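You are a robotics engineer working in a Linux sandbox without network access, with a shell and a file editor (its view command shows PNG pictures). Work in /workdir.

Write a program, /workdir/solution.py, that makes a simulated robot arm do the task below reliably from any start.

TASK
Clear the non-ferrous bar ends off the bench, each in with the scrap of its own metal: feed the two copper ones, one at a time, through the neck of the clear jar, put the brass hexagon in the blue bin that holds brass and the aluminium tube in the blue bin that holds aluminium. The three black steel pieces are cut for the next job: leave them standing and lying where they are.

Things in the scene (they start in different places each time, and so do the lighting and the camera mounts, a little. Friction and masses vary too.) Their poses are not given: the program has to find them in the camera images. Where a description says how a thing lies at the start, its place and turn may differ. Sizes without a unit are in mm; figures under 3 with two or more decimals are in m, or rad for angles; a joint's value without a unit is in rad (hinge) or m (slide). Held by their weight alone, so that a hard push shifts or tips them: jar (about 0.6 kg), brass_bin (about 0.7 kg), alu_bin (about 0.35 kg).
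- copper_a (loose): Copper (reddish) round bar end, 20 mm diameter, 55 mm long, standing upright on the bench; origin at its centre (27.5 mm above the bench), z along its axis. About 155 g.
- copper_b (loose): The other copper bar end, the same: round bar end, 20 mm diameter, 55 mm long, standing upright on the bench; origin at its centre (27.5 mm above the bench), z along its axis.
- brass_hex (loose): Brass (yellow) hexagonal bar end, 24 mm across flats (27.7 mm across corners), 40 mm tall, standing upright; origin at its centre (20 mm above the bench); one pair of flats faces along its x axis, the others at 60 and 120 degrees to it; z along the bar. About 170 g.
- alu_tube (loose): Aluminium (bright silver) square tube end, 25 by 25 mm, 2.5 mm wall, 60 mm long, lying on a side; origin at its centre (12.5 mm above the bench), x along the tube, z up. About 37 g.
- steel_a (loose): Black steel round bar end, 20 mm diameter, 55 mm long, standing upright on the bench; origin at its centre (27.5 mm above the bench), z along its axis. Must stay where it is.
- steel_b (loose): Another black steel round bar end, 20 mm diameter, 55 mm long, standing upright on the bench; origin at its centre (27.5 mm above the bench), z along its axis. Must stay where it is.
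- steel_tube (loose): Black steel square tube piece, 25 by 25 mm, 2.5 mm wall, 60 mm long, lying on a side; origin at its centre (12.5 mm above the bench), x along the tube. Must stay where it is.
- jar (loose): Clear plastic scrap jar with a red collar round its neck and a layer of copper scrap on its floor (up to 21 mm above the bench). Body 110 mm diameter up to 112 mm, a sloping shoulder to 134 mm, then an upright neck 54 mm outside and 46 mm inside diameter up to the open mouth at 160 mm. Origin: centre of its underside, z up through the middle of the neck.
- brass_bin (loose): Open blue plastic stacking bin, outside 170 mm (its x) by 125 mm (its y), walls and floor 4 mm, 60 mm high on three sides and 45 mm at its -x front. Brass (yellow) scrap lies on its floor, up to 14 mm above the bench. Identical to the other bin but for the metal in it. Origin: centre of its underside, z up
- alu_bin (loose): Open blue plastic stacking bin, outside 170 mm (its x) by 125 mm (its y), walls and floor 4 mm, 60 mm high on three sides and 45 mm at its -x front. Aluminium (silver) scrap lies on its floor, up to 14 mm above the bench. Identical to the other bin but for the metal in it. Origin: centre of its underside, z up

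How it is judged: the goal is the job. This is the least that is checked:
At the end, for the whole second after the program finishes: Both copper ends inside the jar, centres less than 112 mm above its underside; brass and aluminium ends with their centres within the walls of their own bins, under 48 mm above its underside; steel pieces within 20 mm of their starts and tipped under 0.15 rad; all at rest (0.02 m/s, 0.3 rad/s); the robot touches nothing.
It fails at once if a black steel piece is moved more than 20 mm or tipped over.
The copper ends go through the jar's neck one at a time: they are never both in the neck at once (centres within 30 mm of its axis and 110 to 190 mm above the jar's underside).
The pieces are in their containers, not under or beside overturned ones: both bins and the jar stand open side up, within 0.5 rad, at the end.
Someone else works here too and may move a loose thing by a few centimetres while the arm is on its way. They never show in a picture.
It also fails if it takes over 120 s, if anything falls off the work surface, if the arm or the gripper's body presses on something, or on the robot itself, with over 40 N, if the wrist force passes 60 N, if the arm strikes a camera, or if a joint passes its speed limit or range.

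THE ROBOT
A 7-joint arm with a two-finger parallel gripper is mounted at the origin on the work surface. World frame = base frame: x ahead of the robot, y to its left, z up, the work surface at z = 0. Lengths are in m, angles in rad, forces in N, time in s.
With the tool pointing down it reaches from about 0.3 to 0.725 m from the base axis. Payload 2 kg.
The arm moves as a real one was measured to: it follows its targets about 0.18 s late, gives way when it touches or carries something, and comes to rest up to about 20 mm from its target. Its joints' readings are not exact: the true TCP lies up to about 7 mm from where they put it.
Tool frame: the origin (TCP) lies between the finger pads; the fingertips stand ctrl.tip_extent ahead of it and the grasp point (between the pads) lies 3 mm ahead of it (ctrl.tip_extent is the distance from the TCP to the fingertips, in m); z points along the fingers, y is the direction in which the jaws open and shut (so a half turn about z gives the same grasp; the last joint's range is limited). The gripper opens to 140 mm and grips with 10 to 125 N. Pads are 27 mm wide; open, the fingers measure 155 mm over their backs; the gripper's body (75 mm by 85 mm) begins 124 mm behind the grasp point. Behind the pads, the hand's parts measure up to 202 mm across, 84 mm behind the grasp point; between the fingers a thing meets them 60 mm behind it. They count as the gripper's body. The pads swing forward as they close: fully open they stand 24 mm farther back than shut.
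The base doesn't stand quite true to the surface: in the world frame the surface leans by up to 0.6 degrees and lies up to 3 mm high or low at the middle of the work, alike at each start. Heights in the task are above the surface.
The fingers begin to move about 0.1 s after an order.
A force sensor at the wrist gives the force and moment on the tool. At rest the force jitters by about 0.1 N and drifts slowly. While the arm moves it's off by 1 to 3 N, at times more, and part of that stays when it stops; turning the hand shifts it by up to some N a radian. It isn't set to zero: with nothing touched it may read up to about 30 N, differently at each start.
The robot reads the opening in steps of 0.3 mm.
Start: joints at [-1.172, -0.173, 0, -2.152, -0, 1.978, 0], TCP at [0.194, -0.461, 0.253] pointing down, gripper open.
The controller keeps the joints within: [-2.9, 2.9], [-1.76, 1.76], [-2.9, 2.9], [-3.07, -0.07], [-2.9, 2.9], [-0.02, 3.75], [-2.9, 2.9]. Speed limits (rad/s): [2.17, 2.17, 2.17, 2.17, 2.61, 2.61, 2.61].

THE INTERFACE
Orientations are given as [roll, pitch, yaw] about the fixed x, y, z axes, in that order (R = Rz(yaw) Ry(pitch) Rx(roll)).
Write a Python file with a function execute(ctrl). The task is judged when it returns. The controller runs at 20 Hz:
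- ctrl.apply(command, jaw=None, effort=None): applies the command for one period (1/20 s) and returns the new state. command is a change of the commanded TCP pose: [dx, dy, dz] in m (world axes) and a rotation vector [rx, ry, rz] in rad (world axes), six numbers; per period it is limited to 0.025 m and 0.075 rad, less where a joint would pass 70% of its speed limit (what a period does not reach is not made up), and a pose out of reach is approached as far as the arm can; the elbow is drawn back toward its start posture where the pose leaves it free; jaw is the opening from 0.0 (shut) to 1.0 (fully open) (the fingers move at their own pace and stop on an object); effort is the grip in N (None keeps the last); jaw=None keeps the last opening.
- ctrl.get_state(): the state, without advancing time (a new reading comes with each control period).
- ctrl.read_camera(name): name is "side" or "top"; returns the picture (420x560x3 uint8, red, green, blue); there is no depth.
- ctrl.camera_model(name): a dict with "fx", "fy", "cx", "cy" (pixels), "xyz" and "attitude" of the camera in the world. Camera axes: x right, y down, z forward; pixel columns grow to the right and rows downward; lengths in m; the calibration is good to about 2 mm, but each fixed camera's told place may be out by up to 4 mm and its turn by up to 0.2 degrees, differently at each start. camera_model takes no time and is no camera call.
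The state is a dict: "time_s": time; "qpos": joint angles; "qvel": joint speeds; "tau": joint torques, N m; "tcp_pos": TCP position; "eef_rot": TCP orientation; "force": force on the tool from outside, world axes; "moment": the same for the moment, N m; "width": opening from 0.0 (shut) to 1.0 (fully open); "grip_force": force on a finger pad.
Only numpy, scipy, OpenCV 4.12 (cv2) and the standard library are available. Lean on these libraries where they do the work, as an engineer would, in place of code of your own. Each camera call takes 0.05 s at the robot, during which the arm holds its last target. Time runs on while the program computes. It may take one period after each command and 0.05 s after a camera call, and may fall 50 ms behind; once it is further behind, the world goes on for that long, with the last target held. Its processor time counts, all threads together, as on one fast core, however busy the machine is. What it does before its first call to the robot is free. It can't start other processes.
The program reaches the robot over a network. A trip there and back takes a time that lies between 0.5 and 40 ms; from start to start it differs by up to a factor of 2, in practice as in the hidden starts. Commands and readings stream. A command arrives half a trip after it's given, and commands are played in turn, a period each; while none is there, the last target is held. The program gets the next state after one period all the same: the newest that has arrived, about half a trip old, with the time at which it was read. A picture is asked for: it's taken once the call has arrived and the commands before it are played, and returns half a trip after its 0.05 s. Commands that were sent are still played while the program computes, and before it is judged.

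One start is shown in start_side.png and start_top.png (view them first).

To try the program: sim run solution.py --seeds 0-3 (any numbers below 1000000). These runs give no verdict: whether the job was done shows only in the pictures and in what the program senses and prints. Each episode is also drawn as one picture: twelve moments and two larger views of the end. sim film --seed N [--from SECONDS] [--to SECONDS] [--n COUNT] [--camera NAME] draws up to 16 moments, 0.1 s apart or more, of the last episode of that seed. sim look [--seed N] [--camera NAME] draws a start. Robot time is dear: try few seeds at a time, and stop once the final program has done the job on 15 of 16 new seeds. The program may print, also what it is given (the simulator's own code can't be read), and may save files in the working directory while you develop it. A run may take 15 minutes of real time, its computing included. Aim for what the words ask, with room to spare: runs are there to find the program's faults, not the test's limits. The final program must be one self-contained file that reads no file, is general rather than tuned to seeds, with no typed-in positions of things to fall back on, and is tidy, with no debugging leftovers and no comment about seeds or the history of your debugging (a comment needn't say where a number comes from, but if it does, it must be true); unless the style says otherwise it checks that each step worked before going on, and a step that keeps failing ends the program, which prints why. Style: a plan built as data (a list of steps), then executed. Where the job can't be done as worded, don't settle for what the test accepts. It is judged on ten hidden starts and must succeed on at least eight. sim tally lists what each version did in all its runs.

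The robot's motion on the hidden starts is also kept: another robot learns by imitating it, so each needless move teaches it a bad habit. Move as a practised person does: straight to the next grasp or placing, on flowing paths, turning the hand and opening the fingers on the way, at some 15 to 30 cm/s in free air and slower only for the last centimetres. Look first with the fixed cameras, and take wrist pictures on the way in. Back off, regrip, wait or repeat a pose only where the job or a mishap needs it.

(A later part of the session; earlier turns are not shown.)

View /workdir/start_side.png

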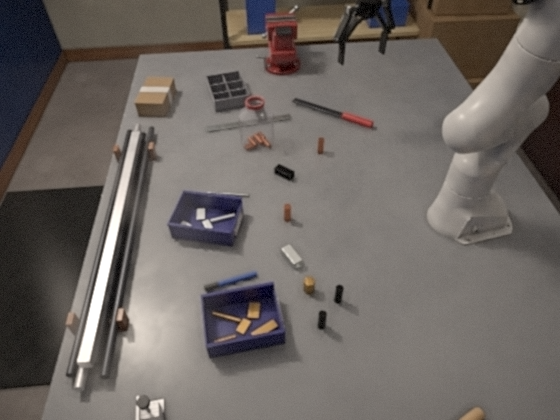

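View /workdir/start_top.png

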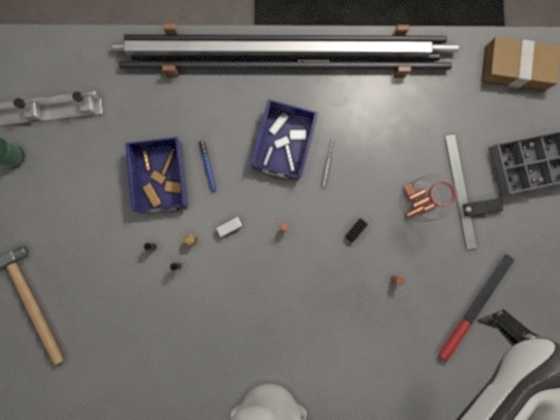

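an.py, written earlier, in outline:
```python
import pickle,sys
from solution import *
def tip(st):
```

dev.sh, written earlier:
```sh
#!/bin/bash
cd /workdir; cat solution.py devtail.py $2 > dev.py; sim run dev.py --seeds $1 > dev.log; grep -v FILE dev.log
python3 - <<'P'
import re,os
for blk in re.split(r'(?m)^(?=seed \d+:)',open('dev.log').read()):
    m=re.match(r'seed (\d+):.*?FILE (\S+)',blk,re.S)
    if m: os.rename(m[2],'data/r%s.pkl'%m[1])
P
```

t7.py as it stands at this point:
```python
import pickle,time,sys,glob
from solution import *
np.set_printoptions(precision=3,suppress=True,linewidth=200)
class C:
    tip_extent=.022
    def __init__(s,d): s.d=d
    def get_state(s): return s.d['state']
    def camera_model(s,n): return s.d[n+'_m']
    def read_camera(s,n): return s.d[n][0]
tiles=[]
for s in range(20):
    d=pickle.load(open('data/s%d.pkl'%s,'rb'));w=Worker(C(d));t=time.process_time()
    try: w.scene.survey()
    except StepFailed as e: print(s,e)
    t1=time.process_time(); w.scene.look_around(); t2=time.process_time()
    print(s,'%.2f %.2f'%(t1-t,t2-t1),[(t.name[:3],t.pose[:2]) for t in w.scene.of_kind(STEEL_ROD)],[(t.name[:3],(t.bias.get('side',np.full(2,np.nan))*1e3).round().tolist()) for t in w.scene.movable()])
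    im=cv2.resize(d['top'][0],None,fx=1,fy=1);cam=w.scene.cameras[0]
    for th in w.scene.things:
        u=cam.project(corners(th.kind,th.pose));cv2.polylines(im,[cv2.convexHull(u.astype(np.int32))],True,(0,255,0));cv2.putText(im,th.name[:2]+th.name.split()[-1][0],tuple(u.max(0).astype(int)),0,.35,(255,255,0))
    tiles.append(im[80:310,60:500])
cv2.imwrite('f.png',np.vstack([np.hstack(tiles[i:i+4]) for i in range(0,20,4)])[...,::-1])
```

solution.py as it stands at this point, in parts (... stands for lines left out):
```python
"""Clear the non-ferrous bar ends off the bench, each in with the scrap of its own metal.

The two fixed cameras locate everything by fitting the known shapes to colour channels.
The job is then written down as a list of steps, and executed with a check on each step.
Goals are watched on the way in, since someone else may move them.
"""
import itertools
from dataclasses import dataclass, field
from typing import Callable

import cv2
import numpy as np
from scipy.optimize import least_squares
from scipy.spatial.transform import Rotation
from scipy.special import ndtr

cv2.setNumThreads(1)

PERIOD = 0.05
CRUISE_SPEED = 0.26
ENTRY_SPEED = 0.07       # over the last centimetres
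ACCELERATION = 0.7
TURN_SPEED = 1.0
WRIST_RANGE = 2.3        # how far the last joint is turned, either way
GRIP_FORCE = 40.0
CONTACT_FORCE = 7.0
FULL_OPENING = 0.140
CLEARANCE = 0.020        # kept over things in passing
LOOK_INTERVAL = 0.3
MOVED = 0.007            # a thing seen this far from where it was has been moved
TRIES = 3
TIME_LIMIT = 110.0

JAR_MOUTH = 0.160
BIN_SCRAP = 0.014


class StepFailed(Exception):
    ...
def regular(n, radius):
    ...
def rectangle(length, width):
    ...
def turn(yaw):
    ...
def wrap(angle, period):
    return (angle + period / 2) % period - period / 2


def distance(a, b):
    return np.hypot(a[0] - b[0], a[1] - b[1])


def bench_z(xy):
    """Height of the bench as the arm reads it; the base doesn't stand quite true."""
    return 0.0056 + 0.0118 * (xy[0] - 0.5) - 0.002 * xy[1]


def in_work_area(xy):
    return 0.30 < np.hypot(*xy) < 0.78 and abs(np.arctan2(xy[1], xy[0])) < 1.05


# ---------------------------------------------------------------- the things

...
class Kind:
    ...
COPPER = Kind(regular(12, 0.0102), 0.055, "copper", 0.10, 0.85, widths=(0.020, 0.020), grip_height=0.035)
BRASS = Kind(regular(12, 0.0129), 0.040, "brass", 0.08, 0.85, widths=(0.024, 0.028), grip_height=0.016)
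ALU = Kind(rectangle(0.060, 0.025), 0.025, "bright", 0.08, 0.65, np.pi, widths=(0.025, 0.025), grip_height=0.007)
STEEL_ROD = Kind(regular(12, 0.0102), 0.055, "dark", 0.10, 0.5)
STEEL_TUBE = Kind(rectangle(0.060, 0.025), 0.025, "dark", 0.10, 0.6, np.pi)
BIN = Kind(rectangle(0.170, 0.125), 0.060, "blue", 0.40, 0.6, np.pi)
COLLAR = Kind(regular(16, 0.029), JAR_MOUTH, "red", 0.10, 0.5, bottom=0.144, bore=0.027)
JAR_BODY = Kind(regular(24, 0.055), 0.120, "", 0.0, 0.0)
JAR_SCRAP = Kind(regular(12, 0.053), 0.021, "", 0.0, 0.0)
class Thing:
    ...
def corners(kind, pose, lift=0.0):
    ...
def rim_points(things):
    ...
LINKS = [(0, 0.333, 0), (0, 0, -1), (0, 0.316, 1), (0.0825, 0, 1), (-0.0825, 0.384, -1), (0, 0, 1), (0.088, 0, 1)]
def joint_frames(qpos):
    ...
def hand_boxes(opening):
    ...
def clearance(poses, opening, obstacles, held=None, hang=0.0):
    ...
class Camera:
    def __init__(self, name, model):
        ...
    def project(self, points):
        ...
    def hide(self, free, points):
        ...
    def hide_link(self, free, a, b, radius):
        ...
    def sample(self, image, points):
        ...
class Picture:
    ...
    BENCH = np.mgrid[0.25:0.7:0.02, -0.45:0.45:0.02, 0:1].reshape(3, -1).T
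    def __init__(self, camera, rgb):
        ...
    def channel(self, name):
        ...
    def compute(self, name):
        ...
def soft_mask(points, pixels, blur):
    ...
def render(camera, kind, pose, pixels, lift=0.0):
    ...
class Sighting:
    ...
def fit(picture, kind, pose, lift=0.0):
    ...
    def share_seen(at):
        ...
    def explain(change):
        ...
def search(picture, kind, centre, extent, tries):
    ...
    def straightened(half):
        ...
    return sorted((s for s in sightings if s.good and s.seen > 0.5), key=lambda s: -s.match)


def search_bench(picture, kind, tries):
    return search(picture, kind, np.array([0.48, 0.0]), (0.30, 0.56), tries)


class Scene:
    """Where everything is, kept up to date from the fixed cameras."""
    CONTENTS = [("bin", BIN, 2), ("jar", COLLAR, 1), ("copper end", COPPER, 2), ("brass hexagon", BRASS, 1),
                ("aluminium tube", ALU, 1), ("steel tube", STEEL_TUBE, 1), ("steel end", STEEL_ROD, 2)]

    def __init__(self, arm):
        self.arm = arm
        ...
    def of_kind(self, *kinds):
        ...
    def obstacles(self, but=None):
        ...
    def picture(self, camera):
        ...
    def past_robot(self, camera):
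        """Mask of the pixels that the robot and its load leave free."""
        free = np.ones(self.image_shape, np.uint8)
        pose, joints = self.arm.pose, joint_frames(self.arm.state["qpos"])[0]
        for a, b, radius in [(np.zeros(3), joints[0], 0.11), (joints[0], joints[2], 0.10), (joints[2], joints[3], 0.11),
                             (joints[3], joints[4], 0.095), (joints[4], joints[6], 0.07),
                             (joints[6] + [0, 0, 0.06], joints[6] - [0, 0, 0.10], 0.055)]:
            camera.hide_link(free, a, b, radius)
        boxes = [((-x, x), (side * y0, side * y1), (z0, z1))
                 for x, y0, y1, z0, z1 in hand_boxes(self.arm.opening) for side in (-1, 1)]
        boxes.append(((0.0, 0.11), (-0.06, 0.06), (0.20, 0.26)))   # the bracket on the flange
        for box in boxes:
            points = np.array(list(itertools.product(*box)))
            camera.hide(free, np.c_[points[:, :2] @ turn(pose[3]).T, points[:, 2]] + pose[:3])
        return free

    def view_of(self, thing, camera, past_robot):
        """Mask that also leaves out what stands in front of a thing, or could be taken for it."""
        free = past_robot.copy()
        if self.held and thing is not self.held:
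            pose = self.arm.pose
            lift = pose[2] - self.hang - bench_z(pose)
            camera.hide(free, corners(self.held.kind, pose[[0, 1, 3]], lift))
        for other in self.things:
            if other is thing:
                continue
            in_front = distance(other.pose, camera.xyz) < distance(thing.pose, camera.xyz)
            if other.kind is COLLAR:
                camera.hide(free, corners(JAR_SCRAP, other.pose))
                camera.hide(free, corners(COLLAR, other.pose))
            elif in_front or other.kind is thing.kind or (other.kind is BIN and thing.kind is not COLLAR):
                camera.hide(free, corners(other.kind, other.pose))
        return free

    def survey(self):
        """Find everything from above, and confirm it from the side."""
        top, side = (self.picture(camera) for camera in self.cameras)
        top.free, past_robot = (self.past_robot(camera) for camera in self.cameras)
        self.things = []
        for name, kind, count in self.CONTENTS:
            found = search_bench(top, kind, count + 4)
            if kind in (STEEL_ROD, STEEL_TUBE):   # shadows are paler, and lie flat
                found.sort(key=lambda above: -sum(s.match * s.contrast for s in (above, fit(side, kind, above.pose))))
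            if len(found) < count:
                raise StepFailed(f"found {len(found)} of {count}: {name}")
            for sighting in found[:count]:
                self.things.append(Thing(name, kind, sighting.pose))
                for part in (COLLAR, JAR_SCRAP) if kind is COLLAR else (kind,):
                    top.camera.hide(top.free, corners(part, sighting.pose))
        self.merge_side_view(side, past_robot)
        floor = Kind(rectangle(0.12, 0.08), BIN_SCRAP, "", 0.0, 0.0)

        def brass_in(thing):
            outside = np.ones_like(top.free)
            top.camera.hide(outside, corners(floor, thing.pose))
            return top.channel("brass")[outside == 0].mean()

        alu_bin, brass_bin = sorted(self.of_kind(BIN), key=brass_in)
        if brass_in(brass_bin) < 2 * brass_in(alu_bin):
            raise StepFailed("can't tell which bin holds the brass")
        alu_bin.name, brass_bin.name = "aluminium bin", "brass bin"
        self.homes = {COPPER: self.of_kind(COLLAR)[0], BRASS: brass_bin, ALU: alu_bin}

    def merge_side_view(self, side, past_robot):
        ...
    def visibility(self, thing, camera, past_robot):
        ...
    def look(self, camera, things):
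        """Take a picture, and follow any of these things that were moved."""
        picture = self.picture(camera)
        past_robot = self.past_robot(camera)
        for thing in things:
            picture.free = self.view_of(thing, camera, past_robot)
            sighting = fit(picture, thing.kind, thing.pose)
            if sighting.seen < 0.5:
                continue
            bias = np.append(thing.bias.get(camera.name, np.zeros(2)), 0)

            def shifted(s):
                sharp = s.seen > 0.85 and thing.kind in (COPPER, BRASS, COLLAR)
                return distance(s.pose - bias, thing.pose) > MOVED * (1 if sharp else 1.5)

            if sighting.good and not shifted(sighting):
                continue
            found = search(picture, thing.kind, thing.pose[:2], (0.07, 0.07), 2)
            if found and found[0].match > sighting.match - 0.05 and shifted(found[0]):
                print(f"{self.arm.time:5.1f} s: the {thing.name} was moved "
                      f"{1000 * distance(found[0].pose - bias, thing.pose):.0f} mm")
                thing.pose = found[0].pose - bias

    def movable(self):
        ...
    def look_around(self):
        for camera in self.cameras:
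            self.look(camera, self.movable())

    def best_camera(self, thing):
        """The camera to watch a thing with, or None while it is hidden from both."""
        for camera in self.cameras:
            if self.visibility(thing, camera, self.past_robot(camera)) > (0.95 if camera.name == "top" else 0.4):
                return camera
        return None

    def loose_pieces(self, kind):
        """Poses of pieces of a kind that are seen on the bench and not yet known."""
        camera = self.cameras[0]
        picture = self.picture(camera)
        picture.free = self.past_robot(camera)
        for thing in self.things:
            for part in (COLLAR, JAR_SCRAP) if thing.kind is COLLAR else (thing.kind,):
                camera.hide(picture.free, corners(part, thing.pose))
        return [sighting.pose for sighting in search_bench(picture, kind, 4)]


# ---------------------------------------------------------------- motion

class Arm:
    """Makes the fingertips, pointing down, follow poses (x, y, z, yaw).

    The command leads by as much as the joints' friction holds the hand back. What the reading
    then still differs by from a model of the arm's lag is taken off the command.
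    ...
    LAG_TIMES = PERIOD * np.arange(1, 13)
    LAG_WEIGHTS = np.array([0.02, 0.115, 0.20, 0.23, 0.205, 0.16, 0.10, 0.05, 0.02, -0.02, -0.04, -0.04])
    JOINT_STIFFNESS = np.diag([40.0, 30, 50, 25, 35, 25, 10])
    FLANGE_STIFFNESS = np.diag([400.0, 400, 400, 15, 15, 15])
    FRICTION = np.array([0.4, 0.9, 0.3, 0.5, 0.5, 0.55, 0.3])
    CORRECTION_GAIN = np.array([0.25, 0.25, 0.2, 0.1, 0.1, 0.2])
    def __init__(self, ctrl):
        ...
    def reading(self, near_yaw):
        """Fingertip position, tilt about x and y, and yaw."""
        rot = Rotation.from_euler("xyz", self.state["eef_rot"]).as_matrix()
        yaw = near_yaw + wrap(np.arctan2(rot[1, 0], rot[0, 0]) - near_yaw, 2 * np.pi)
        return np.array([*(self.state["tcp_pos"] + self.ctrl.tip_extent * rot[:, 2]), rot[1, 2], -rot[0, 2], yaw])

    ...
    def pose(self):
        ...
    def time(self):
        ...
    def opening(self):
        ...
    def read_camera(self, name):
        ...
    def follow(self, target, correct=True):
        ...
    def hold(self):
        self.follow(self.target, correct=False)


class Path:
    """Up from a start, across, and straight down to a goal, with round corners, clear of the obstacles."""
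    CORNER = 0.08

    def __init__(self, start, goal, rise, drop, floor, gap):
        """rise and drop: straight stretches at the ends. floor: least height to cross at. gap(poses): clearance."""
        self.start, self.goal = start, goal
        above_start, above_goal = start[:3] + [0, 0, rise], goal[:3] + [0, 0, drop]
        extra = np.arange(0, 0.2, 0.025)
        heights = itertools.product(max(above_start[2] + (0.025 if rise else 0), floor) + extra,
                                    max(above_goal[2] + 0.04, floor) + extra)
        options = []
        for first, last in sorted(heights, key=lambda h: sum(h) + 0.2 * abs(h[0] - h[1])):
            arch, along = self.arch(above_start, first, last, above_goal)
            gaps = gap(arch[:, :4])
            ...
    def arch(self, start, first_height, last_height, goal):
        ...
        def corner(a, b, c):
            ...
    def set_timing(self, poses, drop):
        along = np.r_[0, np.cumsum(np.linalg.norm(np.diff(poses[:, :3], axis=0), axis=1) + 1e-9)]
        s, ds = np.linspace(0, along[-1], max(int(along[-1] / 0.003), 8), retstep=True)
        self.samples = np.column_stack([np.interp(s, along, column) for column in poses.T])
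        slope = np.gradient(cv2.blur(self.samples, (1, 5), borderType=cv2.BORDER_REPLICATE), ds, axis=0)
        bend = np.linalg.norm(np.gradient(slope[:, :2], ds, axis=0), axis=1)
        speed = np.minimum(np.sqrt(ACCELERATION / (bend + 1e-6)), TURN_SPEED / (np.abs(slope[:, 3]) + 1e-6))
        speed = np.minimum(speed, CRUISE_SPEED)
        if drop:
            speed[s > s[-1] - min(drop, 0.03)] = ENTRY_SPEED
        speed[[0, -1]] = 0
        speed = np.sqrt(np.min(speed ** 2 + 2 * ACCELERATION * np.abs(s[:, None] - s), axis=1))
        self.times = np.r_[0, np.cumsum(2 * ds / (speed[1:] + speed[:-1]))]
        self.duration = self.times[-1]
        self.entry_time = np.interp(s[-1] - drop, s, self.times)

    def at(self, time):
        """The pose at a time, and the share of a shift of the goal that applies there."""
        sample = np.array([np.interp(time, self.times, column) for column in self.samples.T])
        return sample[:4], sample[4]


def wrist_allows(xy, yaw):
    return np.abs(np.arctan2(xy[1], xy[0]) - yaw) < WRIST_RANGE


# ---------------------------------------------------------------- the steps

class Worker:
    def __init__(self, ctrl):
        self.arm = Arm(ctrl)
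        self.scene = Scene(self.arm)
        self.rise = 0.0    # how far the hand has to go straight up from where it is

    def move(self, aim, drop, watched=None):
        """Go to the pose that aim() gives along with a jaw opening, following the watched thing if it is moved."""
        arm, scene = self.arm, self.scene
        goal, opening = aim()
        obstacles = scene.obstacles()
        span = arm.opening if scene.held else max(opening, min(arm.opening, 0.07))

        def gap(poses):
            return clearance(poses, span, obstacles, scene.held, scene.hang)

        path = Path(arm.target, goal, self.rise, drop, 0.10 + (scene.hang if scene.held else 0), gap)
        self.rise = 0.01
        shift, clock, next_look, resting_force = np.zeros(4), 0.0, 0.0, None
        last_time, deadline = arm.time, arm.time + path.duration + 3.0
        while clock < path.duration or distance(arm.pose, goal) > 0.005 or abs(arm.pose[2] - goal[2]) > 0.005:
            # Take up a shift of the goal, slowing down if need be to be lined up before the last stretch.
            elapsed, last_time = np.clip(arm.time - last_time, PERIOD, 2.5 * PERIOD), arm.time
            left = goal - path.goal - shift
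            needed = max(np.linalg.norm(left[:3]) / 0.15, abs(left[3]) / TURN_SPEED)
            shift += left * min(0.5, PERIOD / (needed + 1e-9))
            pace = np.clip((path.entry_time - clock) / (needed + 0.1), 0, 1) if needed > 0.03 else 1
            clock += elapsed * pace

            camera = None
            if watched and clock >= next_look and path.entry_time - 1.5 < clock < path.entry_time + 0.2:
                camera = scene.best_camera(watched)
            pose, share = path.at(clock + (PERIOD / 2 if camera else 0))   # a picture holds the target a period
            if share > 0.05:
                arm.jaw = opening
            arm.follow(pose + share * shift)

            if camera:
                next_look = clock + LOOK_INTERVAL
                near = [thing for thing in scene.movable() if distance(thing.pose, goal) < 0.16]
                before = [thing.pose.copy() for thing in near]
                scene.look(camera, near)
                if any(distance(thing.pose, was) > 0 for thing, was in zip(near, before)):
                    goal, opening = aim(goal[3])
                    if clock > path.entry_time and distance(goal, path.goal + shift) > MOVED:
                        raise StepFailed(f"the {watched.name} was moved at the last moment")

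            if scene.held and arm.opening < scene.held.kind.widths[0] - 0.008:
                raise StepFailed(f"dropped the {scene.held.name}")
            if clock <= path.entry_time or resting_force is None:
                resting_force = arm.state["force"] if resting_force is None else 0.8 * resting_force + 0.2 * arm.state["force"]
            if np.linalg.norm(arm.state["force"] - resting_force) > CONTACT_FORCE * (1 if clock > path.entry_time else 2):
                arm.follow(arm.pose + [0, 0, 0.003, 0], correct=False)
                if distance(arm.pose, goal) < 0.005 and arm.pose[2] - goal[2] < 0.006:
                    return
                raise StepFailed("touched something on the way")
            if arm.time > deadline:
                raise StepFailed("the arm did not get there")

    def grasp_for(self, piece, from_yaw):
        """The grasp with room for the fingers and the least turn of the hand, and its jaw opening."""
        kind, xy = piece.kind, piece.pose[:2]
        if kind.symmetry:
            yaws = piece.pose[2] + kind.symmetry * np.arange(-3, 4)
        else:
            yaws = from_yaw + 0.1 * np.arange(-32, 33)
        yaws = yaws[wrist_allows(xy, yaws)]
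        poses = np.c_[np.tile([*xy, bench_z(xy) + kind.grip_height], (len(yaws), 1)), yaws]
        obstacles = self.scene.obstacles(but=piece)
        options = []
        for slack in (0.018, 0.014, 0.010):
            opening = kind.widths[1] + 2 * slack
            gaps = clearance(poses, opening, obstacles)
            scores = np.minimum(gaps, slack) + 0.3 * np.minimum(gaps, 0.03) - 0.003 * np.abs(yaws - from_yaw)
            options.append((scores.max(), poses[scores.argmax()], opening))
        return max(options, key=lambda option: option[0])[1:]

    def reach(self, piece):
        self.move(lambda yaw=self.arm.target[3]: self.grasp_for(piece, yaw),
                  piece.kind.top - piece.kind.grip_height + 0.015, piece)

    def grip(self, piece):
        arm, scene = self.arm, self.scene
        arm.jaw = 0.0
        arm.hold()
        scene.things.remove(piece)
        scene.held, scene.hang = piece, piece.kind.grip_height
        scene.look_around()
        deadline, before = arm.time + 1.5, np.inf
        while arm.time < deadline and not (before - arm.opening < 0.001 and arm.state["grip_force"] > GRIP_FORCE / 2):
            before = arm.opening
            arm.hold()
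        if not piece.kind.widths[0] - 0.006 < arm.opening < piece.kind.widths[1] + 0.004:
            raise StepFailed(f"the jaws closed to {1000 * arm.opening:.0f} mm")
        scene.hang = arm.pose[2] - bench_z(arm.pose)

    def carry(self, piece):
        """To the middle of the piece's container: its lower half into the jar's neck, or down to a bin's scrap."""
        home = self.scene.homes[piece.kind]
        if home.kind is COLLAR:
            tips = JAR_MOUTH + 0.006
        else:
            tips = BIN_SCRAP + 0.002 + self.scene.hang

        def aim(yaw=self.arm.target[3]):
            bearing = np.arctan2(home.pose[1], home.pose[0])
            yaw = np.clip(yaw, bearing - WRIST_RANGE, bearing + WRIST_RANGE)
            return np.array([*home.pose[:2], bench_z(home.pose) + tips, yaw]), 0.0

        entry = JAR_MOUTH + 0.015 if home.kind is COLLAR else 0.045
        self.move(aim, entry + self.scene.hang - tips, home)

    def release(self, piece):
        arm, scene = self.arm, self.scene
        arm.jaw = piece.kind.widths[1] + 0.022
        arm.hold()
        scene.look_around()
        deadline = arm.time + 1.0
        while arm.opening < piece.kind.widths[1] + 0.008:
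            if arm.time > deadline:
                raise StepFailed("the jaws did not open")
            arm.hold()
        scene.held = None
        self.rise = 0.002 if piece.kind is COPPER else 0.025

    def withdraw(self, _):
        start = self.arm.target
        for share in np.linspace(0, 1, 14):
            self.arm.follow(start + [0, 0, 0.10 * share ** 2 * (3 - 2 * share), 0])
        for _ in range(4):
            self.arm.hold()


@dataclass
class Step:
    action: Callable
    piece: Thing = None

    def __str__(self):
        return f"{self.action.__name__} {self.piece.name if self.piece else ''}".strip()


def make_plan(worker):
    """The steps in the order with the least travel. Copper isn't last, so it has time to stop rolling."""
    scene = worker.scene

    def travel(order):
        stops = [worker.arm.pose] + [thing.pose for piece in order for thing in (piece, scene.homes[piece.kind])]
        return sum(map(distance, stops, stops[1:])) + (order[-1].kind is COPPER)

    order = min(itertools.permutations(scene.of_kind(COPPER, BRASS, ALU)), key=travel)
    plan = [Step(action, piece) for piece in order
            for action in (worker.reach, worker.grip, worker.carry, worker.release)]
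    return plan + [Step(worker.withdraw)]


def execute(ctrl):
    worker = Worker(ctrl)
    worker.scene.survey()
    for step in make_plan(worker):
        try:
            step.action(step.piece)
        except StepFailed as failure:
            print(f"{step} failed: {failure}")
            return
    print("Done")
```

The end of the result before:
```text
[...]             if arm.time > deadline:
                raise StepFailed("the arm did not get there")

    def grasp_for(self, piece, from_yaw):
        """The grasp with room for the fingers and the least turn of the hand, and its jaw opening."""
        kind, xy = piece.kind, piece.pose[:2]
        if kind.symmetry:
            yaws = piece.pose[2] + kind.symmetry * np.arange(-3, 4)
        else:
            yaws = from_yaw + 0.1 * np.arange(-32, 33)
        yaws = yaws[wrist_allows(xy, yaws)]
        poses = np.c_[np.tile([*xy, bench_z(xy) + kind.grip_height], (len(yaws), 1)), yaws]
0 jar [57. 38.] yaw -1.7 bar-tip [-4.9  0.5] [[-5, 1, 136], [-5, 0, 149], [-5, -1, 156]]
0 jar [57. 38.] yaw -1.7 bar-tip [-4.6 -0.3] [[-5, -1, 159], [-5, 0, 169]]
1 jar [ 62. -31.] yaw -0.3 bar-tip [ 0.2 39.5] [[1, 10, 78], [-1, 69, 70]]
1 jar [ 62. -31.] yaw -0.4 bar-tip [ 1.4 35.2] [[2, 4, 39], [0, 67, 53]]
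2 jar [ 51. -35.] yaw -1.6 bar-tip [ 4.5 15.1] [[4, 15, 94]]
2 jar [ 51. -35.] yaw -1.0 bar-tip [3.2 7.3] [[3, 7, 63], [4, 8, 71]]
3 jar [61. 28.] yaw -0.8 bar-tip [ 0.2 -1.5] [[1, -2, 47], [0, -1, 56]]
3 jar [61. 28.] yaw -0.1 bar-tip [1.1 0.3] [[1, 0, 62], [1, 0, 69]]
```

```bash
cd /workdir; cat > caltail.py <<'E'

def _execute(ctrl):
    w=Worker(ctrl);sc=w.scene;arm=w.arm;home=arm.target.copy();sc.survey()
    P=sc.picture(sc.cameras[0]);done=[]
    def wait(n):
        for _ in range(n): arm.follow(arm.target)
    for piece,want in zip(sorted(sc.of_kind(COPPER),key=lambda t:t.pose[1]),[(.6,-.28),(.6,.28)]):
        obs=sc.obstacles(but=piece);best=None
        for q in np.mgrid[.4:.7:.015,-.42:.42:.015].reshape(2,-1).T:
            if np.hypot(*q)>.7 or (best is not None and distance(q,want)>distance(best,want)): continue
            if clearance(np.array([[*q,.035,a] for a in(0,-.5,-1,-1.57)]),.05,obs).min()<.025: continue
            u,v=P.camera.project([*q,0]).astype(int)
            if np.abs(P.channel('shade')[v-8:v+9,u-8:u+9]-1).max()>.15: continue
            t=Thing('',COPPER,np.append(q,0))
            if sc.visibility(t,sc.cameras[1],np.ones((420,560),np.uint8))<1: continue
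            best=q
        w.reach(piece);w.grip(piece)
        w.move(lambda:(np.array([*best,bench_z(best)+sc.hang+.001,-1.57]),0.),.03);wait(8);a=arm.pose
        arm.jaw=.05;wait(6);sc.held=None
        t0=arm.target.copy()
        for k in np.linspace(0,1,28): arm.follow(t0+[0,0,0,1.57*k])
        wait(8);arm.jaw=0;[arm.hold() for _ in range(10)];b=arm.pose;arm.jaw=.05;[arm.hold() for _ in range(6)]
        piece.pose=np.array([a[0],b[1],0]);sc.things.append(piece);done.append(piece);w.rise=.03
    w.move(lambda:(home,.05),0.);wait(4)
    for t in done:
        o=[]
        for c in sc.cameras:
            P=sc.picture(c);P.free=sc.view_of(t,c,sc.past_robot(c));s=fit(P,COPPER,t.pose);o+=[*(s.pose-t.pose)[:2]*1e3,s.match]
        print('CAL',*np.round(t.pose[:2],3),*np.round(o,2))
E
./dev.sh 4-11 caltail.py | grep -v -e drawn -e printed -e grip; cp dev.log cal.log; grep CAL cal.log | awk '{print $2,$3,$4,$5,$7,$8}' > cal.txt; python3 -c "
import numpy as np
a=np.loadtxt('cal.txt');print(a[:,2:].mean(0),a[:,2:].std(0));print(np.linalg.lstsq(np.c_[np.ones(len(a)),a[:,1]],a[:,2:])[0])"; for s in 4 5 6 7 8 9 10 11; do mv data/r$s.pkl data/c$s.pkl; done
```

```text
seed 4: ran (23.21 s, 0.48 s of it while the program computed)
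  peaks (forces smoothed over 0.04 s; joint_speed as a share of its limit): {'wrist_N': 3.77, 'joint_speed': 0.51}
     11.0 s: the copper end was moved 9 mm
    CAL 0.619 -0.248 -0.41 -0.98 0.98 0.31 -1.76 0.97
    CAL 0.598 0.225 -7.41 -1.14 0.98 -9.63 -0.49 0.98
seed 5: ran (24.26 s, 0.42 s of it while the program computed)
  peaks (forces smoothed over 0.04 s; joint_speed as a share of its limit): {'wrist_N': 3.68, 'joint_speed': 0.44}
     12.4 s: the copper end was moved 10 mm
    CAL 0.546 -0.413 0.03 0.05 0.98 2.62 -4.45 0.97
    CAL 0.596 0.286 -7.45 -2.41 0.99 -7.5 -0.38 0.97
seed 6: ran (23.38 s, 0.36 s of it while the program computed)
  peaks (forces smoothed over 0.04 s; joint_speed as a share of its limit): {'wrist_N': 3.74, 'joint_speed': 0.45}
    CAL 0.582 -0.21 -4.73 4.16 0.98 -4.15 2.6 0.98
    CAL 0.597 0.241 -9.27 -0.75 0.99 -7.26 0.35 0.98
seed 7: ran (26.82 s, 0.38 s of it while the program computed)
  peaks (forces smoothed over 0.04 s; joint_speed as a share of its limit): {'wrist_N': 5.24, 'joint_speed': 0.45}
    CAL 0.462 -0.285 -2.65 5.35 0.99 -2.53 1.85 0.96
    CAL 0.536 0.361 -7.03 -4.29 0.99 -6.86 -2.4 0.98
seed 8: ran (26.15 s, 0.32 s of it while the program computed)
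  peaks (forces smoothed over 0.04 s; joint_speed as a share of its limit): {'wrist_N': 3.46, 'joint_speed': 0.45}; upsets: ['copper_a was moved 16 mm at 13.0 s']
     13.3 s: the copper end was moved 16 mm
    CAL 0.669 -0.195 -5.01 1.53 0.99 -3.29 -0.03 0.97
    CAL 0.521 0.15 -7.96 -3.19 0.99 -7.97 -3.06 0.98
seed 9: ran (24.04 s, 0.37 s of it while the program computed)
  peaks (forces smoothed over 0.04 s; joint_speed as a share of its limit): {'wrist_N': 5.19, 'joint_speed': 0.5}; upsets: ['copper_a was moved 22 mm at 2.2 s']
      2.5 s: the copper end was moved 21 mm
     12.0 s: the copper end was moved 8 mm
    CAL 0.595 -0.187 0.06 -0.09 0.98 0.72 1.78 0.95
    CAL 0.522 0.331 -0.58 0.78 0.98 -2.08 -0.36 0.98
seed 10: ran (25.4 s, 0.42 s of it while the program computed)
  peaks (forces smoothed over 0.04 s; joint_speed as a share of its limit): {'wrist_N': 3.39, 'joint_speed': 0.44}
    CAL 0.627 -0.27 -5.9 3.89 0.97 -5.24 3.88 0.97
    CAL 0.641 0.256 -5.84 0.61 0.98 -6.51 2.16 0.98
seed 11: ran (22.86 s, 0.42 s of it while the program computed)
  peaks (forces smoothed over 0.04 s; joint_speed as a share of its limit): {'wrist_N': 3.66, 'joint_speed': 0.51}
     10.8 s: the copper end was moved 11 mm
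    CAL 0.653 -0.216 -1.15 -5.3 0.98 -0.26 -5.36 0.96
    CAL 0.598 0.21 -7.4 -0.99 0.99 -7.0 1.23 0.98
8 run
[-4.54375  -0.173125 -4.164375 -0.2775  ] [3.15037671 2.85255964 3.53518735 2.50926409]
[[-4.52717148 -0.1623967  -4.14213159 -0.27795781]
 [-7.36823156 -4.7681315  -9.8859592   0.20347235]]
```

```bash
cd /workdir; python3 - <<'E'
s=open('solution.py').read()
def rep(a,b):
    global s
    assert s.count(a)==1,a
    s=s.replace(a,b)
def between(a,b,new):
    global s
    i=s.index(a);j=s.index(b,i) if b else len(s);s=s[:i]+new+s[j:]
rep('''def in_work_area''','''def reading_error(xy):
    """How far the hand lies from where the joints put it: the part that is alike at each start."""
    return np.array([-0.0038 - 0.008 * xy[1], 0.0, 0.0])


def in_work_area''')
rep('''        return np.array([*(self.state["tcp_pos"] + self.ctrl.tip_extent * rot[:, 2]), rot[1, 2], -rot[0, 2], yaw])''',
'''        tips = self.state["tcp_pos"] + self.ctrl.tip_extent * rot[:, 2]
        return np.array([*(tips + reading_error(tips)), rot[1, 2], -rot[0, 2], yaw])''')
rep("GRIP_FORCE = 40.0","GRIP_FORCE = 25.0")
rep("ACCELERATION = 0.7\n","ACCELERATION = 0.7\nBRAKING = 0.4\n")
rep('''        speed = np.sqrt(np.min(speed ** 2 + 2 * ACCELERATION * np.abs(s[:, None] - s), axis=1))
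''','''        ahead = s - s[:, None]
        speed = np.sqrt(np.min(speed ** 2 + 2 * np.maximum(BRAKING * ahead, -ACCELERATION * ahead), axis=1))
''')
rep("speed[s > s[-1] - min(drop, 0.03)]","speed[s > s[-1] - min(drop, 0.035)]")
rep("ENTRY_SPEED = 0.07 ","ENTRY_SPEED = 0.08 ")
between("    def loose_pieces","# ---------------------------------------------------------------- motion",'''    def strays(self, kinds):
        """Pieces that are seen on the bench where none is known to be, as (kind, pose)."""
        camera = self.cameras[0]
        picture = self.picture(camera)
        picture.free = self.past_robot(camera)
        for thing in self.things:
            hide_thing(camera, picture.free, thing)
        return [(kind, sighting.pose) for kind in kinds for sighting in search_bench(picture, kind, 4)]


''')
rep('''class Scene:''','''def hide_thing(camera, free, thing):
    """Of the clear jar, only the collar and the scrap hide anything."""
    for part in (COLLAR, JAR_SCRAP) if thing.kind is COLLAR else (thing.kind,):
        camera.hide(free, corners(part, thing.pose))


class Scene:''')
rep('''                for part in (COLLAR, JAR_SCRAP) if kind is COLLAR else (kind,):
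                    top.camera.hide(top.free, corners(part, sighting.pose))
''','''                hide_thing(top.camera, top.free, self.things[-1])
''')
between("        for other in self.things:\n            if other is thing","        return free\n\n    def survey",'''        for other in self.things:
            in_front = distance(other.pose, camera.xyz) < distance(thing.pose, camera.xyz)
            alike = other.kind in (thing.kind, COLLAR) or (other.kind is BIN and thing.kind is not COLLAR)
            if other is not thing and (in_front or alike):
                hide_thing(camera, free, other)
''')
between("# ---------------------------------------------------------------- the steps",None,'''# ---------------------------------------------------------------- the steps

class Worker:
    """The steps of the job. Each raises StepFailed unless it finds that it has worked."""

    def __init__(self, ctrl):
        self.arm = Arm(ctrl)
        self.scene = Scene(self.arm)
        self.rise = 0.0                  # how far the hand has to go straight up from where it is
        self.aim_off = np.zeros(2)       # correction to the place of release

    def move(self, aim, drop, watched=None):
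        """Go to the goal that aim(yaw) gives, along with a jaw opening, and straight down for the last `drop`.

        The watched thing and its neighbours are looked at on the way in, and the goal follows if they are moved.
        """
        arm, scene = self.arm, self.scene
        goal, opening = aim(arm.target[3])
        span = arm.opening if scene.held else max(opening, min(arm.opening, 0.07))
        obstacles = scene.obstacles()
        path = Path(arm.target, goal, self.rise, drop, CROSSING_HEIGHT + scene.hang,
                    lambda poses: clearance(poses, span, obstacles, scene.held, scene.hang))
        self.rise = 0.01
        shift, clock, next_look = np.zeros(4), 0.0, path.entry_time - 1.4
        last_time, deadline, free_force = arm.time, arm.time + path.duration + 3.0, arm.state["force"]
        while clock < path.duration or not arm.is_at(goal):
            # Take up a shift of the goal, slowing down if need be to be lined up before the last stretch.
            left = goal - path.goal - shift
            needed = max(np.linalg.norm(left[:3]) / SHIFT_SPEED, abs(left[3]) / TURN_SPEED)
            shift += left * min(0.5, PERIOD / (needed + 1e-9))
            pace = np.clip((path.entry_time - clock - 0.1) / (needed + 0.1), 0, 1) if needed > 0.03 else 1
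            clock += pace * np.clip(arm.time - last_time, PERIOD, 2.5 * PERIOD)
            last_time = arm.time

            camera = scene.best_camera(watched) if watched and next_look <= clock < path.entry_time + 0.1 else None
            pose, share = path.at(clock + (PERIOD / 2 if camera else 0))   # a picture holds the target a period
            if share > 0.05:
                arm.jaw = opening
            arm.follow(pose + share * shift)
            if camera:
                next_look = clock + LOOK_INTERVAL
                if scene.look(camera, [thing for thing in scene.movable() if distance(thing.pose, goal) < 0.16]):
                    goal, opening = aim(goal[3])
                    if clock > path.entry_time and distance(goal, path.goal + shift) > MOVED:
                        raise StepFailed(f"the {watched.name} was moved at the last moment")

            if scene.held and not self.holds(scene.held):
                raise StepFailed("the piece slipped out")
            entering = clock > path.entry_time
            if np.linalg.norm(arm.state["force"] - free_force) > CONTACT_FORCE * (1 if entering else 2):
                arm.yield_to_contact()
                if arm.is_at(goal, 0.008):
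                    return
                raise StepFailed("touched something on the way")
            if not entering:
                free_force = 0.8 * free_force + 0.2 * arm.state["force"]
            if arm.time > deadline:
                raise StepFailed("the arm did not get there")

    def holds(self, piece):
        least, greatest = piece.kind.widths
        return least - 0.006 < self.arm.opening < greatest + 0.004   # the pads give a little

    def grasp_for(self, piece, from_yaw):
        """The grasp with room for the fingers and the least turn of the hand, and its jaw opening."""
        kind, xy = piece.kind, piece.pose[:2]
        if kind.symmetry:
            yaws = piece.pose[2] + kind.symmetry * np.arange(-3, 4)
        else:
            yaws = from_yaw + 0.1 * np.arange(-32, 33)
        yaws = yaws[np.abs(bearing(xy) - yaws) < WRIST_RANGE]
        poses = np.c_[np.tile([*xy, bench_z(xy) + kind.grip_height], (len(yaws), 1)), yaws]
        obstacles = self.scene.obstacles(but=piece)
        options = []
        for slack in SLACKS:
            opening = kind.widths[1] + 2 * slack
            gaps = clearance(poses, opening, obstacles)
            scores = np.minimum(gaps, slack) + 0.3 * np.minimum(gaps, 0.03) - 0.003 * np.abs(yaws - from_yaw)
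            options.append((scores.max(), poses[scores.argmax()], opening))
        return max(options, key=lambda option: option[0])[1:]

    def reach(self, piece):
        self.move(lambda yaw: self.grasp_for(piece, yaw), piece.kind.top + 0.015 - piece.kind.grip_height, piece)

    def grip(self, piece):
        arm, scene = self.arm, self.scene
        arm.jaw = 0.0
        arm.hold()
        scene.things.remove(piece)
        scene.held, scene.hang = piece, piece.kind.grip_height
        scene.look_around()
        deadline, before = arm.time + 1.0, np.inf
        while arm.time < deadline and (before - arm.opening > 0.001 or arm.state["grip_force"] < GRIP_FORCE / 2):
            before = arm.opening
            arm.hold()
        if not self.holds(piece):
            raise StepFailed(f"the jaws closed to {1000 * arm.opening:.0f} mm")
        scene.hang, self.aim_off = arm.pose[2] - bench_z(arm.pose), np.zeros(2)

    def carry(self, piece):
        """To the middle of the piece's container: its lower half into the jar's neck, or down to a bin's scrap."""
        home, hang = self.scene.homes[piece.kind], self.scene.hang
        if home.kind is COLLAR:
            tips, drop = JAR_MOUTH + 0.006, hang + 0.009
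        else:
            tips, drop = BIN_SCRAP + 0.002 + hang, 0.02

        def aim(yaw):
            xy = home.pose[:2] + self.aim_off
            yaw = np.clip(yaw, bearing(xy) - WRIST_RANGE, bearing(xy) + WRIST_RANGE)
            return np.array([*xy, bench_z(xy) + tips, yaw]), 0.0

        self.move(aim, drop, home)

    def release(self, piece):
        arm, scene = self.arm, self.scene
        arm.jaw = piece.kind.widths[1] + 2 * SLACKS[0]
        arm.hold()
        scene.look_around()
        deadline = arm.time + 1.0
        while arm.opening < piece.kind.widths[1] + 0.008:
            if arm.time > deadline:
                raise StepFailed("the jaws did not open")
            arm.hold()
        scene.held, scene.hang = None, 0.0
        self.rise = 0.002 if piece.kind is COPPER else 0.025

    def withdraw(self, _):
        self.arm.lift(0.10)
        if self.arm.pose[2] < bench_z(self.arm.pose) + BIN.top + CLEARANCE:
            raise StepFailed("the hand is not clear of the container")

    def inspect(self, _):
        self.scene.look_around()
        if self.scene.strays((COPPER, BRASS, ALU)):
            raise StepFailed("a non-ferrous piece is still on the bench")

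    def recover(self, piece):
        """Get ready to try again after a mishap, and return the action to take up."""
        arm, scene = self.arm, self.scene
        if scene.held and self.holds(piece):
            touched_at = arm.pose[2]
            arm.lift(0.05)
            moved = scene.look_around()
            if piece.kind is COPPER and not moved and touched_at > JAR_MOUTH:
                self.aim_off = -scene.held_offset()
            self.rise = 0.0
            return self.carry

        if scene.held:
            arm.jaw = piece.kind.widths[1] + 2 * SLACKS[-1]
            scene.held, scene.hang = None, 0.0
            scene.things.append(piece)
            for _ in range(5):
                arm.hold()
        # Draw back toward the base, out of the top camera's way.
        lookout = np.array([*(turn(bearing(arm.pose) - 0.3) @ [0.31, 0]), 0.20, arm.target[3]])
        lookout[3] = np.clip(lookout[3], bearing(lookout) - WRIST_RANGE, bearing(lookout) + WRIST_RANGE)
        self.rise = 0.04
        self.move(lambda _: (lookout, arm.jaw), 0.0)
        self.rise = 0.0
        scene.things.remove(piece)
        scene.look_around()
        poses = [pose for _, pose in scene.strays([piece.kind])]
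        if not poses:
            raise StepFailed(f"the {piece.name} is not to be seen on the bench, or it has fallen over")
        piece.pose = min(poses, key=lambda pose: distance(pose, piece.pose))
        scene.things.append(piece)
        return self.reach


# ---------------------------------------------------------------- the plan

@dataclass
class Step:
    action: Callable
    piece: Thing = None

    def __str__(self):
        return f"{self.action.__name__} {self.piece.name if self.piece else ''}".strip()


def make_plan(worker):
    """The steps, in the order with the least travel. Copper isn't last, so it has time to stop rolling."""
    scene = worker.scene

    def travel(order):
        stops = [worker.arm.pose] + [thing.pose for piece in order for thing in (piece, scene.homes[piece.kind])]
        return sum(map(distance, stops, stops[1:]))

    orders = [order for order in itertools.permutations(scene.of_kind(COPPER, BRASS, ALU)) if order[-1].kind is not COPPER]
    plan = [Step(action, piece) for piece in min(orders, key=travel)
            for action in (worker.reach, worker.grip, worker.carry, worker.release)]
    return plan + [Step(worker.withdraw), Step(worker.inspect)]


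def run_plan(worker, plan):
    failures, index = Counter(), 0
    while index < len(plan):
        step = plan[index]
        try:
            step.action(step.piece)
            index += 1
        except StepFailed as failure:
            print(f"{worker.arm.time:5.1f} s: '{step}' failed: {failure}")
            failures[step.piece] += 1
            if step.piece is None or failures[step.piece] >= TRIES or worker.arm.time > TIME_LIMIT:
                raise StepFailed(f"gave up on '{step}': {failure}") from None
            index = plan.index(Step(worker.recover(step.piece), step.piece))


def execute(ctrl):
    worker = Worker(ctrl)
    try:
        worker.scene.survey()
        run_plan(worker, make_plan(worker))
        print(f"{worker.arm.time:5.1f} s: done")
    except StepFailed as failure:
        print(f"{worker.arm.time:5.1f} s: stopped: {failure}")
''')
rep('''def wrist_allows(xy, yaw):
    return np.abs(np.arctan2(xy[1], xy[0]) - yaw) < WRIST_RANGE


''','')
rep("def bench_z",'''def bearing(xy):
    return np.arctan2(xy[1], xy[0])


def bench_z''')
rep("abs(np.arctan2(xy[1], xy[0])) < 1.05","abs(bearing(xy)) < 1.05")
rep("import itertools\n","import itertools\nfrom collections import Counter\n")
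rep("TURN_SPEED = 1.0\n","SHIFT_SPEED = 0.15       # sideways, after a goal that was moved\nTURN_SPEED = 1.0\n")
rep("LOOK_INTERVAL = 0.3\n","CROSSING_HEIGHT = 0.10   # least height of the fingertips, or of their load, between two places\nSLACKS = (0.018, 0.014, 0.010)   # between each pad and the piece on the way down, as room allows\nLOOK_INTERVAL = 0.3\n")
rep("TIME_LIMIT = 110.0","TIME_LIMIT = 100.0       # no new try after this")
rep('''        self.follow(self.target, correct=False)
''','''        self.follow(self.target, correct=False)

    def is_at(self, goal, tolerance=0.005):
        return distance(self.pose, goal) < tolerance and abs(self.pose[2] - goal[2]) < tolerance

    def yield_to_contact(self):
        """Take the command back to where the hand has been stopped."""
        stopped_at = self.pose + [0, 0, 0.002, 0]
        for _ in range(2):
            self.follow(stopped_at, correct=False)

    def lift(self, height):
        start = self.target
        for share in np.linspace(0, 1, 15):
            self.follow(start + [0, 0, height * share ** 2 * (3 - 2 * share), 0], correct=False)
        for _ in range(3):
            self.hold()
''')
rep('''        """Take a picture, and follow any of these things that were moved."""
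''','''        """Take a picture, follow any of these things that were moved, and say whether one was."""
        moved = False
''')
rep("                thing.pose = found[0].pose - bias\n","                thing.pose, moved = found[0].pose - bias, True\n        return moved\n")
rep('''        for camera in self.cameras:
            self.look(camera, self.movable())
''','''        return any([self.look(camera, self.movable()) for camera in self.cameras])

    def held_offset(self):
        """How far the held copper end hangs from the fingertips, as the side camera sees it over the jar."""
        camera, jar = self.cameras[1], self.homes[COPPER]
        picture, pose = self.picture(camera), self.arm.pose
        picture.free = (picture.channel("shade") > 0.5).astype(np.uint8) | (picture.channel("copper") > 0.1)
        lift = pose[2] - self.hang - bench_z(pose)
        hide_thing(camera, picture.free, jar)
        sighting = fit(picture, COPPER_END, pose[[0, 1, 3]], lift)
        if not sighting.good:
            return np.zeros(2)
        return np.clip(sighting.pose[:2] - jar.bias.get("side", 0) - pose[:2], -0.015, 0.015)
''')
open('solution.py','w').write(s)
E
cat > t8.py <<'E'
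exec(open('t7.py').read().split('tiles=[]')[0])
for s in range(20):
    d=pickle.load(open('data/s%d.pkl'%s,'rb'));w=Worker(C(d));w.scene.survey();yaw=-1.17;o=[]
    for st in make_plan(w)[:16:4]:
        p=st.piece;vis=w.scene.visibility(p,w.scene.cameras[1],np.ones((420,560),np.uint8))
        g,op=w.grasp_for(p,yaw);o.append('%s yaw%5.1f op%2.0f gap%3.0f vis%.1f'%(p.name[:2],g[3],op*1e3,1e3*clearance(g[None],op,w.scene.obstacles(but=p))[0],vis));yaw=g[3];w.scene.things.remove(p)
    print('%2d'%s,' | '.join(o), len(w.scene.strays((COPPER,BRASS,ALU))))
E
python3 t8.py; python3 - <<'E'
import pickle,numpy as np
from an import tip
for f,t in (('r2',2.0),('r3',6.0),('c8',13.0),('c9',2.2)):
    m,ev=pickle.load(open('data/%s.pkl'%f,'rb'))
    e=min((e for e in ev if e[0]=='apply'),key=lambda e:abs(e[1]['time_s']-t));pic=[x for x in ev if x[0]=='pic' and x[1]['time_s']<t][-1]
    print(f,[(e[1]['tcp_pos']-[*p[:2],.03]).round(3).tolist()+[np.linalg.norm(e[1]['tcp_pos']-[*p[:2],.03]).round(3)] for n,p in pic[5] if n=='copper end'])
E
```

```text
 0 br yaw -1.7 op64 gap 25 vis0.3 | co yaw -1.7 op56 gap 39 vis1.0 | co yaw -1.7 op56 gap 59 vis1.0 | al yaw -2.4 op61 gap 62 vis1.0 5
 1 al yaw -1.0 op61 gap 63 vis1.0 | co yaw -0.3 op56 gap 31 vis1.0 | co yaw -0.4 op56 gap 27 vis1.0 | br yaw -0.4 op64 gap 34 vis1.0 4
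 2 al yaw -2.1 op61 gap  0 vis1.0 | co yaw -1.8 op56 gap 45 vis1.0 | co yaw -1.8 op56 gap 37 vis1.0 | br yaw -1.8 op64 gap 30 vis1.0 4
 3 br yaw -1.3 op64 gap 26 vis1.0 | co yaw -0.8 op56 gap 32 vis1.0 | co yaw -0.1 op56 gap 30 vis1.0 | al yaw -1.6 op61 gap 54 vis1.0 4
 4 co yaw -1.1 op56 gap 30 vis1.0 | co yaw -1.1 op56 gap 57 vis1.0 | al yaw -1.9 op61 gap 47 vis1.0 | br yaw -1.7 op64 gap 69 vis1.0 4
 5 co yaw -0.7 op56 gap 22 vis1.0 | co yaw -0.7 op56 gap107 vis1.0 | br yaw -0.7 op64 gap104 vis1.0 | al yaw -0.9 op45 gap  6 vis1.0 4
 6 co yaw -1.2 op56 gap 49 vis1.0 | co yaw -1.1 op56 gap 30 vis1.0 | br yaw -1.1 op64 gap 56 vis1.0 | al yaw -1.1 op61 gap 41 vis0.9 4
 7 br yaw -1.2 op64 gap123 vis1.0 | co yaw -1.2 op56 gap 53 vis1.0 | co yaw -1.2 op56 gap 54 vis1.0 | al yaw -0.6 op61 gap 60 vis1.0 4
 8 al yaw  0.8 op61 gap 46 vis1.0 | co yaw  0.8 op56 gap 34 vis1.0 | co yaw  1.5 op56 gap 32 vis1.0 | br yaw  1.5 op64 gap 26 vis1.0 4
 9 co yaw -1.2 op56 gap 36 vis1.0 | co yaw -1.2 op56 gap 51 vis1.0 | br yaw -1.2 op64 gap 58 vis1.0 | al yaw  0.8 op61 gap 55 vis1.0 5
10 co yaw -0.8 op56 gap 30 vis1.0 | co yaw -0.8 op56 gap 46 vis1.0 | br yaw  0.2 op64 gap 27 vis1.0 | al yaw  1.1 op61 gap 59 vis1.0 4
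11 co yaw -1.2 op56 gap 33 vis1.0 | co yaw -1.2 op56 gap 77 vis1.0 | br yaw -1.6 op64 gap 30 vis1.0 | al yaw  1.0 op61 gap 28 vis1.0 4
12 br yaw -1.2 op64 gap 33 vis1.0 | co yaw -0.4 op56 gap 32 vis1.0 | co yaw -0.1 op56 gap 30 vis1.0 | al yaw -1.3 op61 gap 50 vis1.0 4
13 co yaw -1.2 op56 gap 42 vis1.0 | br yaw -1.2 op64 gap 29 vis1.0 | co yaw -1.2 op56 gap 40 vis1.0 | al yaw -1.5 op61 gap 51 vis1.0 5
14 al yaw  0.1 op61 gap 20 vis1.0 | co yaw  0.1 op56 gap 51 vis1.0 | co yaw  0.1 op56 gap103 vis1.0 | br yaw -1.0 op64 gap 33 vis1.0 4
15 co yaw -1.2 op56 gap 66 vis1.0 | br yaw  0.0 op64 gap 31 vis1.0 | co yaw  0.0 op56 gap 37 vis1.0 | al yaw -0.2 op61 gap164 vis1.0 5
16 co yaw -1.5 op56 gap 31 vis1.0 | co yaw -0.7 op56 gap 34 vis1.0 | al yaw -1.1 op61 gap 34 vis1.0 | br yaw -0.8 op64 gap 31 vis1.0 4
17 co yaw -1.9 op56 gap 30 vis1.0 | al yaw -2.4 op61 gap 30 vis1.0 | co yaw -1.9 op56 gap 85 vis1.0 | br yaw -1.9 op64 gap 76 vis1.0 4
18 br yaw -1.2 op64 gap 22 vis1.0 | co yaw -1.2 op56 gap 47 vis1.0 | co yaw -1.2 op56 gap 54 vis1.0 | al yaw -0.5 op61 gap 63 vis1.0 4
19 co yaw -1.2 op56 gap 39 vis1.0 | al yaw -1.1 op45 gap 10 vis1.0 | co yaw -1.1 op56 gap 55 vis1.0 | br yaw -1.1 op64 gap 40 vis1.0 4
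r2 [[-0.103, -0.591, 0.156, np.float64(0.62)], [-0.011, -0.166, 0.156, np.float64(0.228)]]
r3 [[0.08, -0.278, 0.098, np.float64(0.305)], [0.032, -0.408, 0.098, np.float64(0.421)]]
c8 [[0.056, -0.086, 0.182, np.float64(0.209)], [-0.217, 0.312, 0.182, np.float64(0.421)]]
c9 [[-0.104, -0.119, 0.144, np.float64(0.214)], [-0.03, -0.261, 0.144, np.float64(0.3)]]
```

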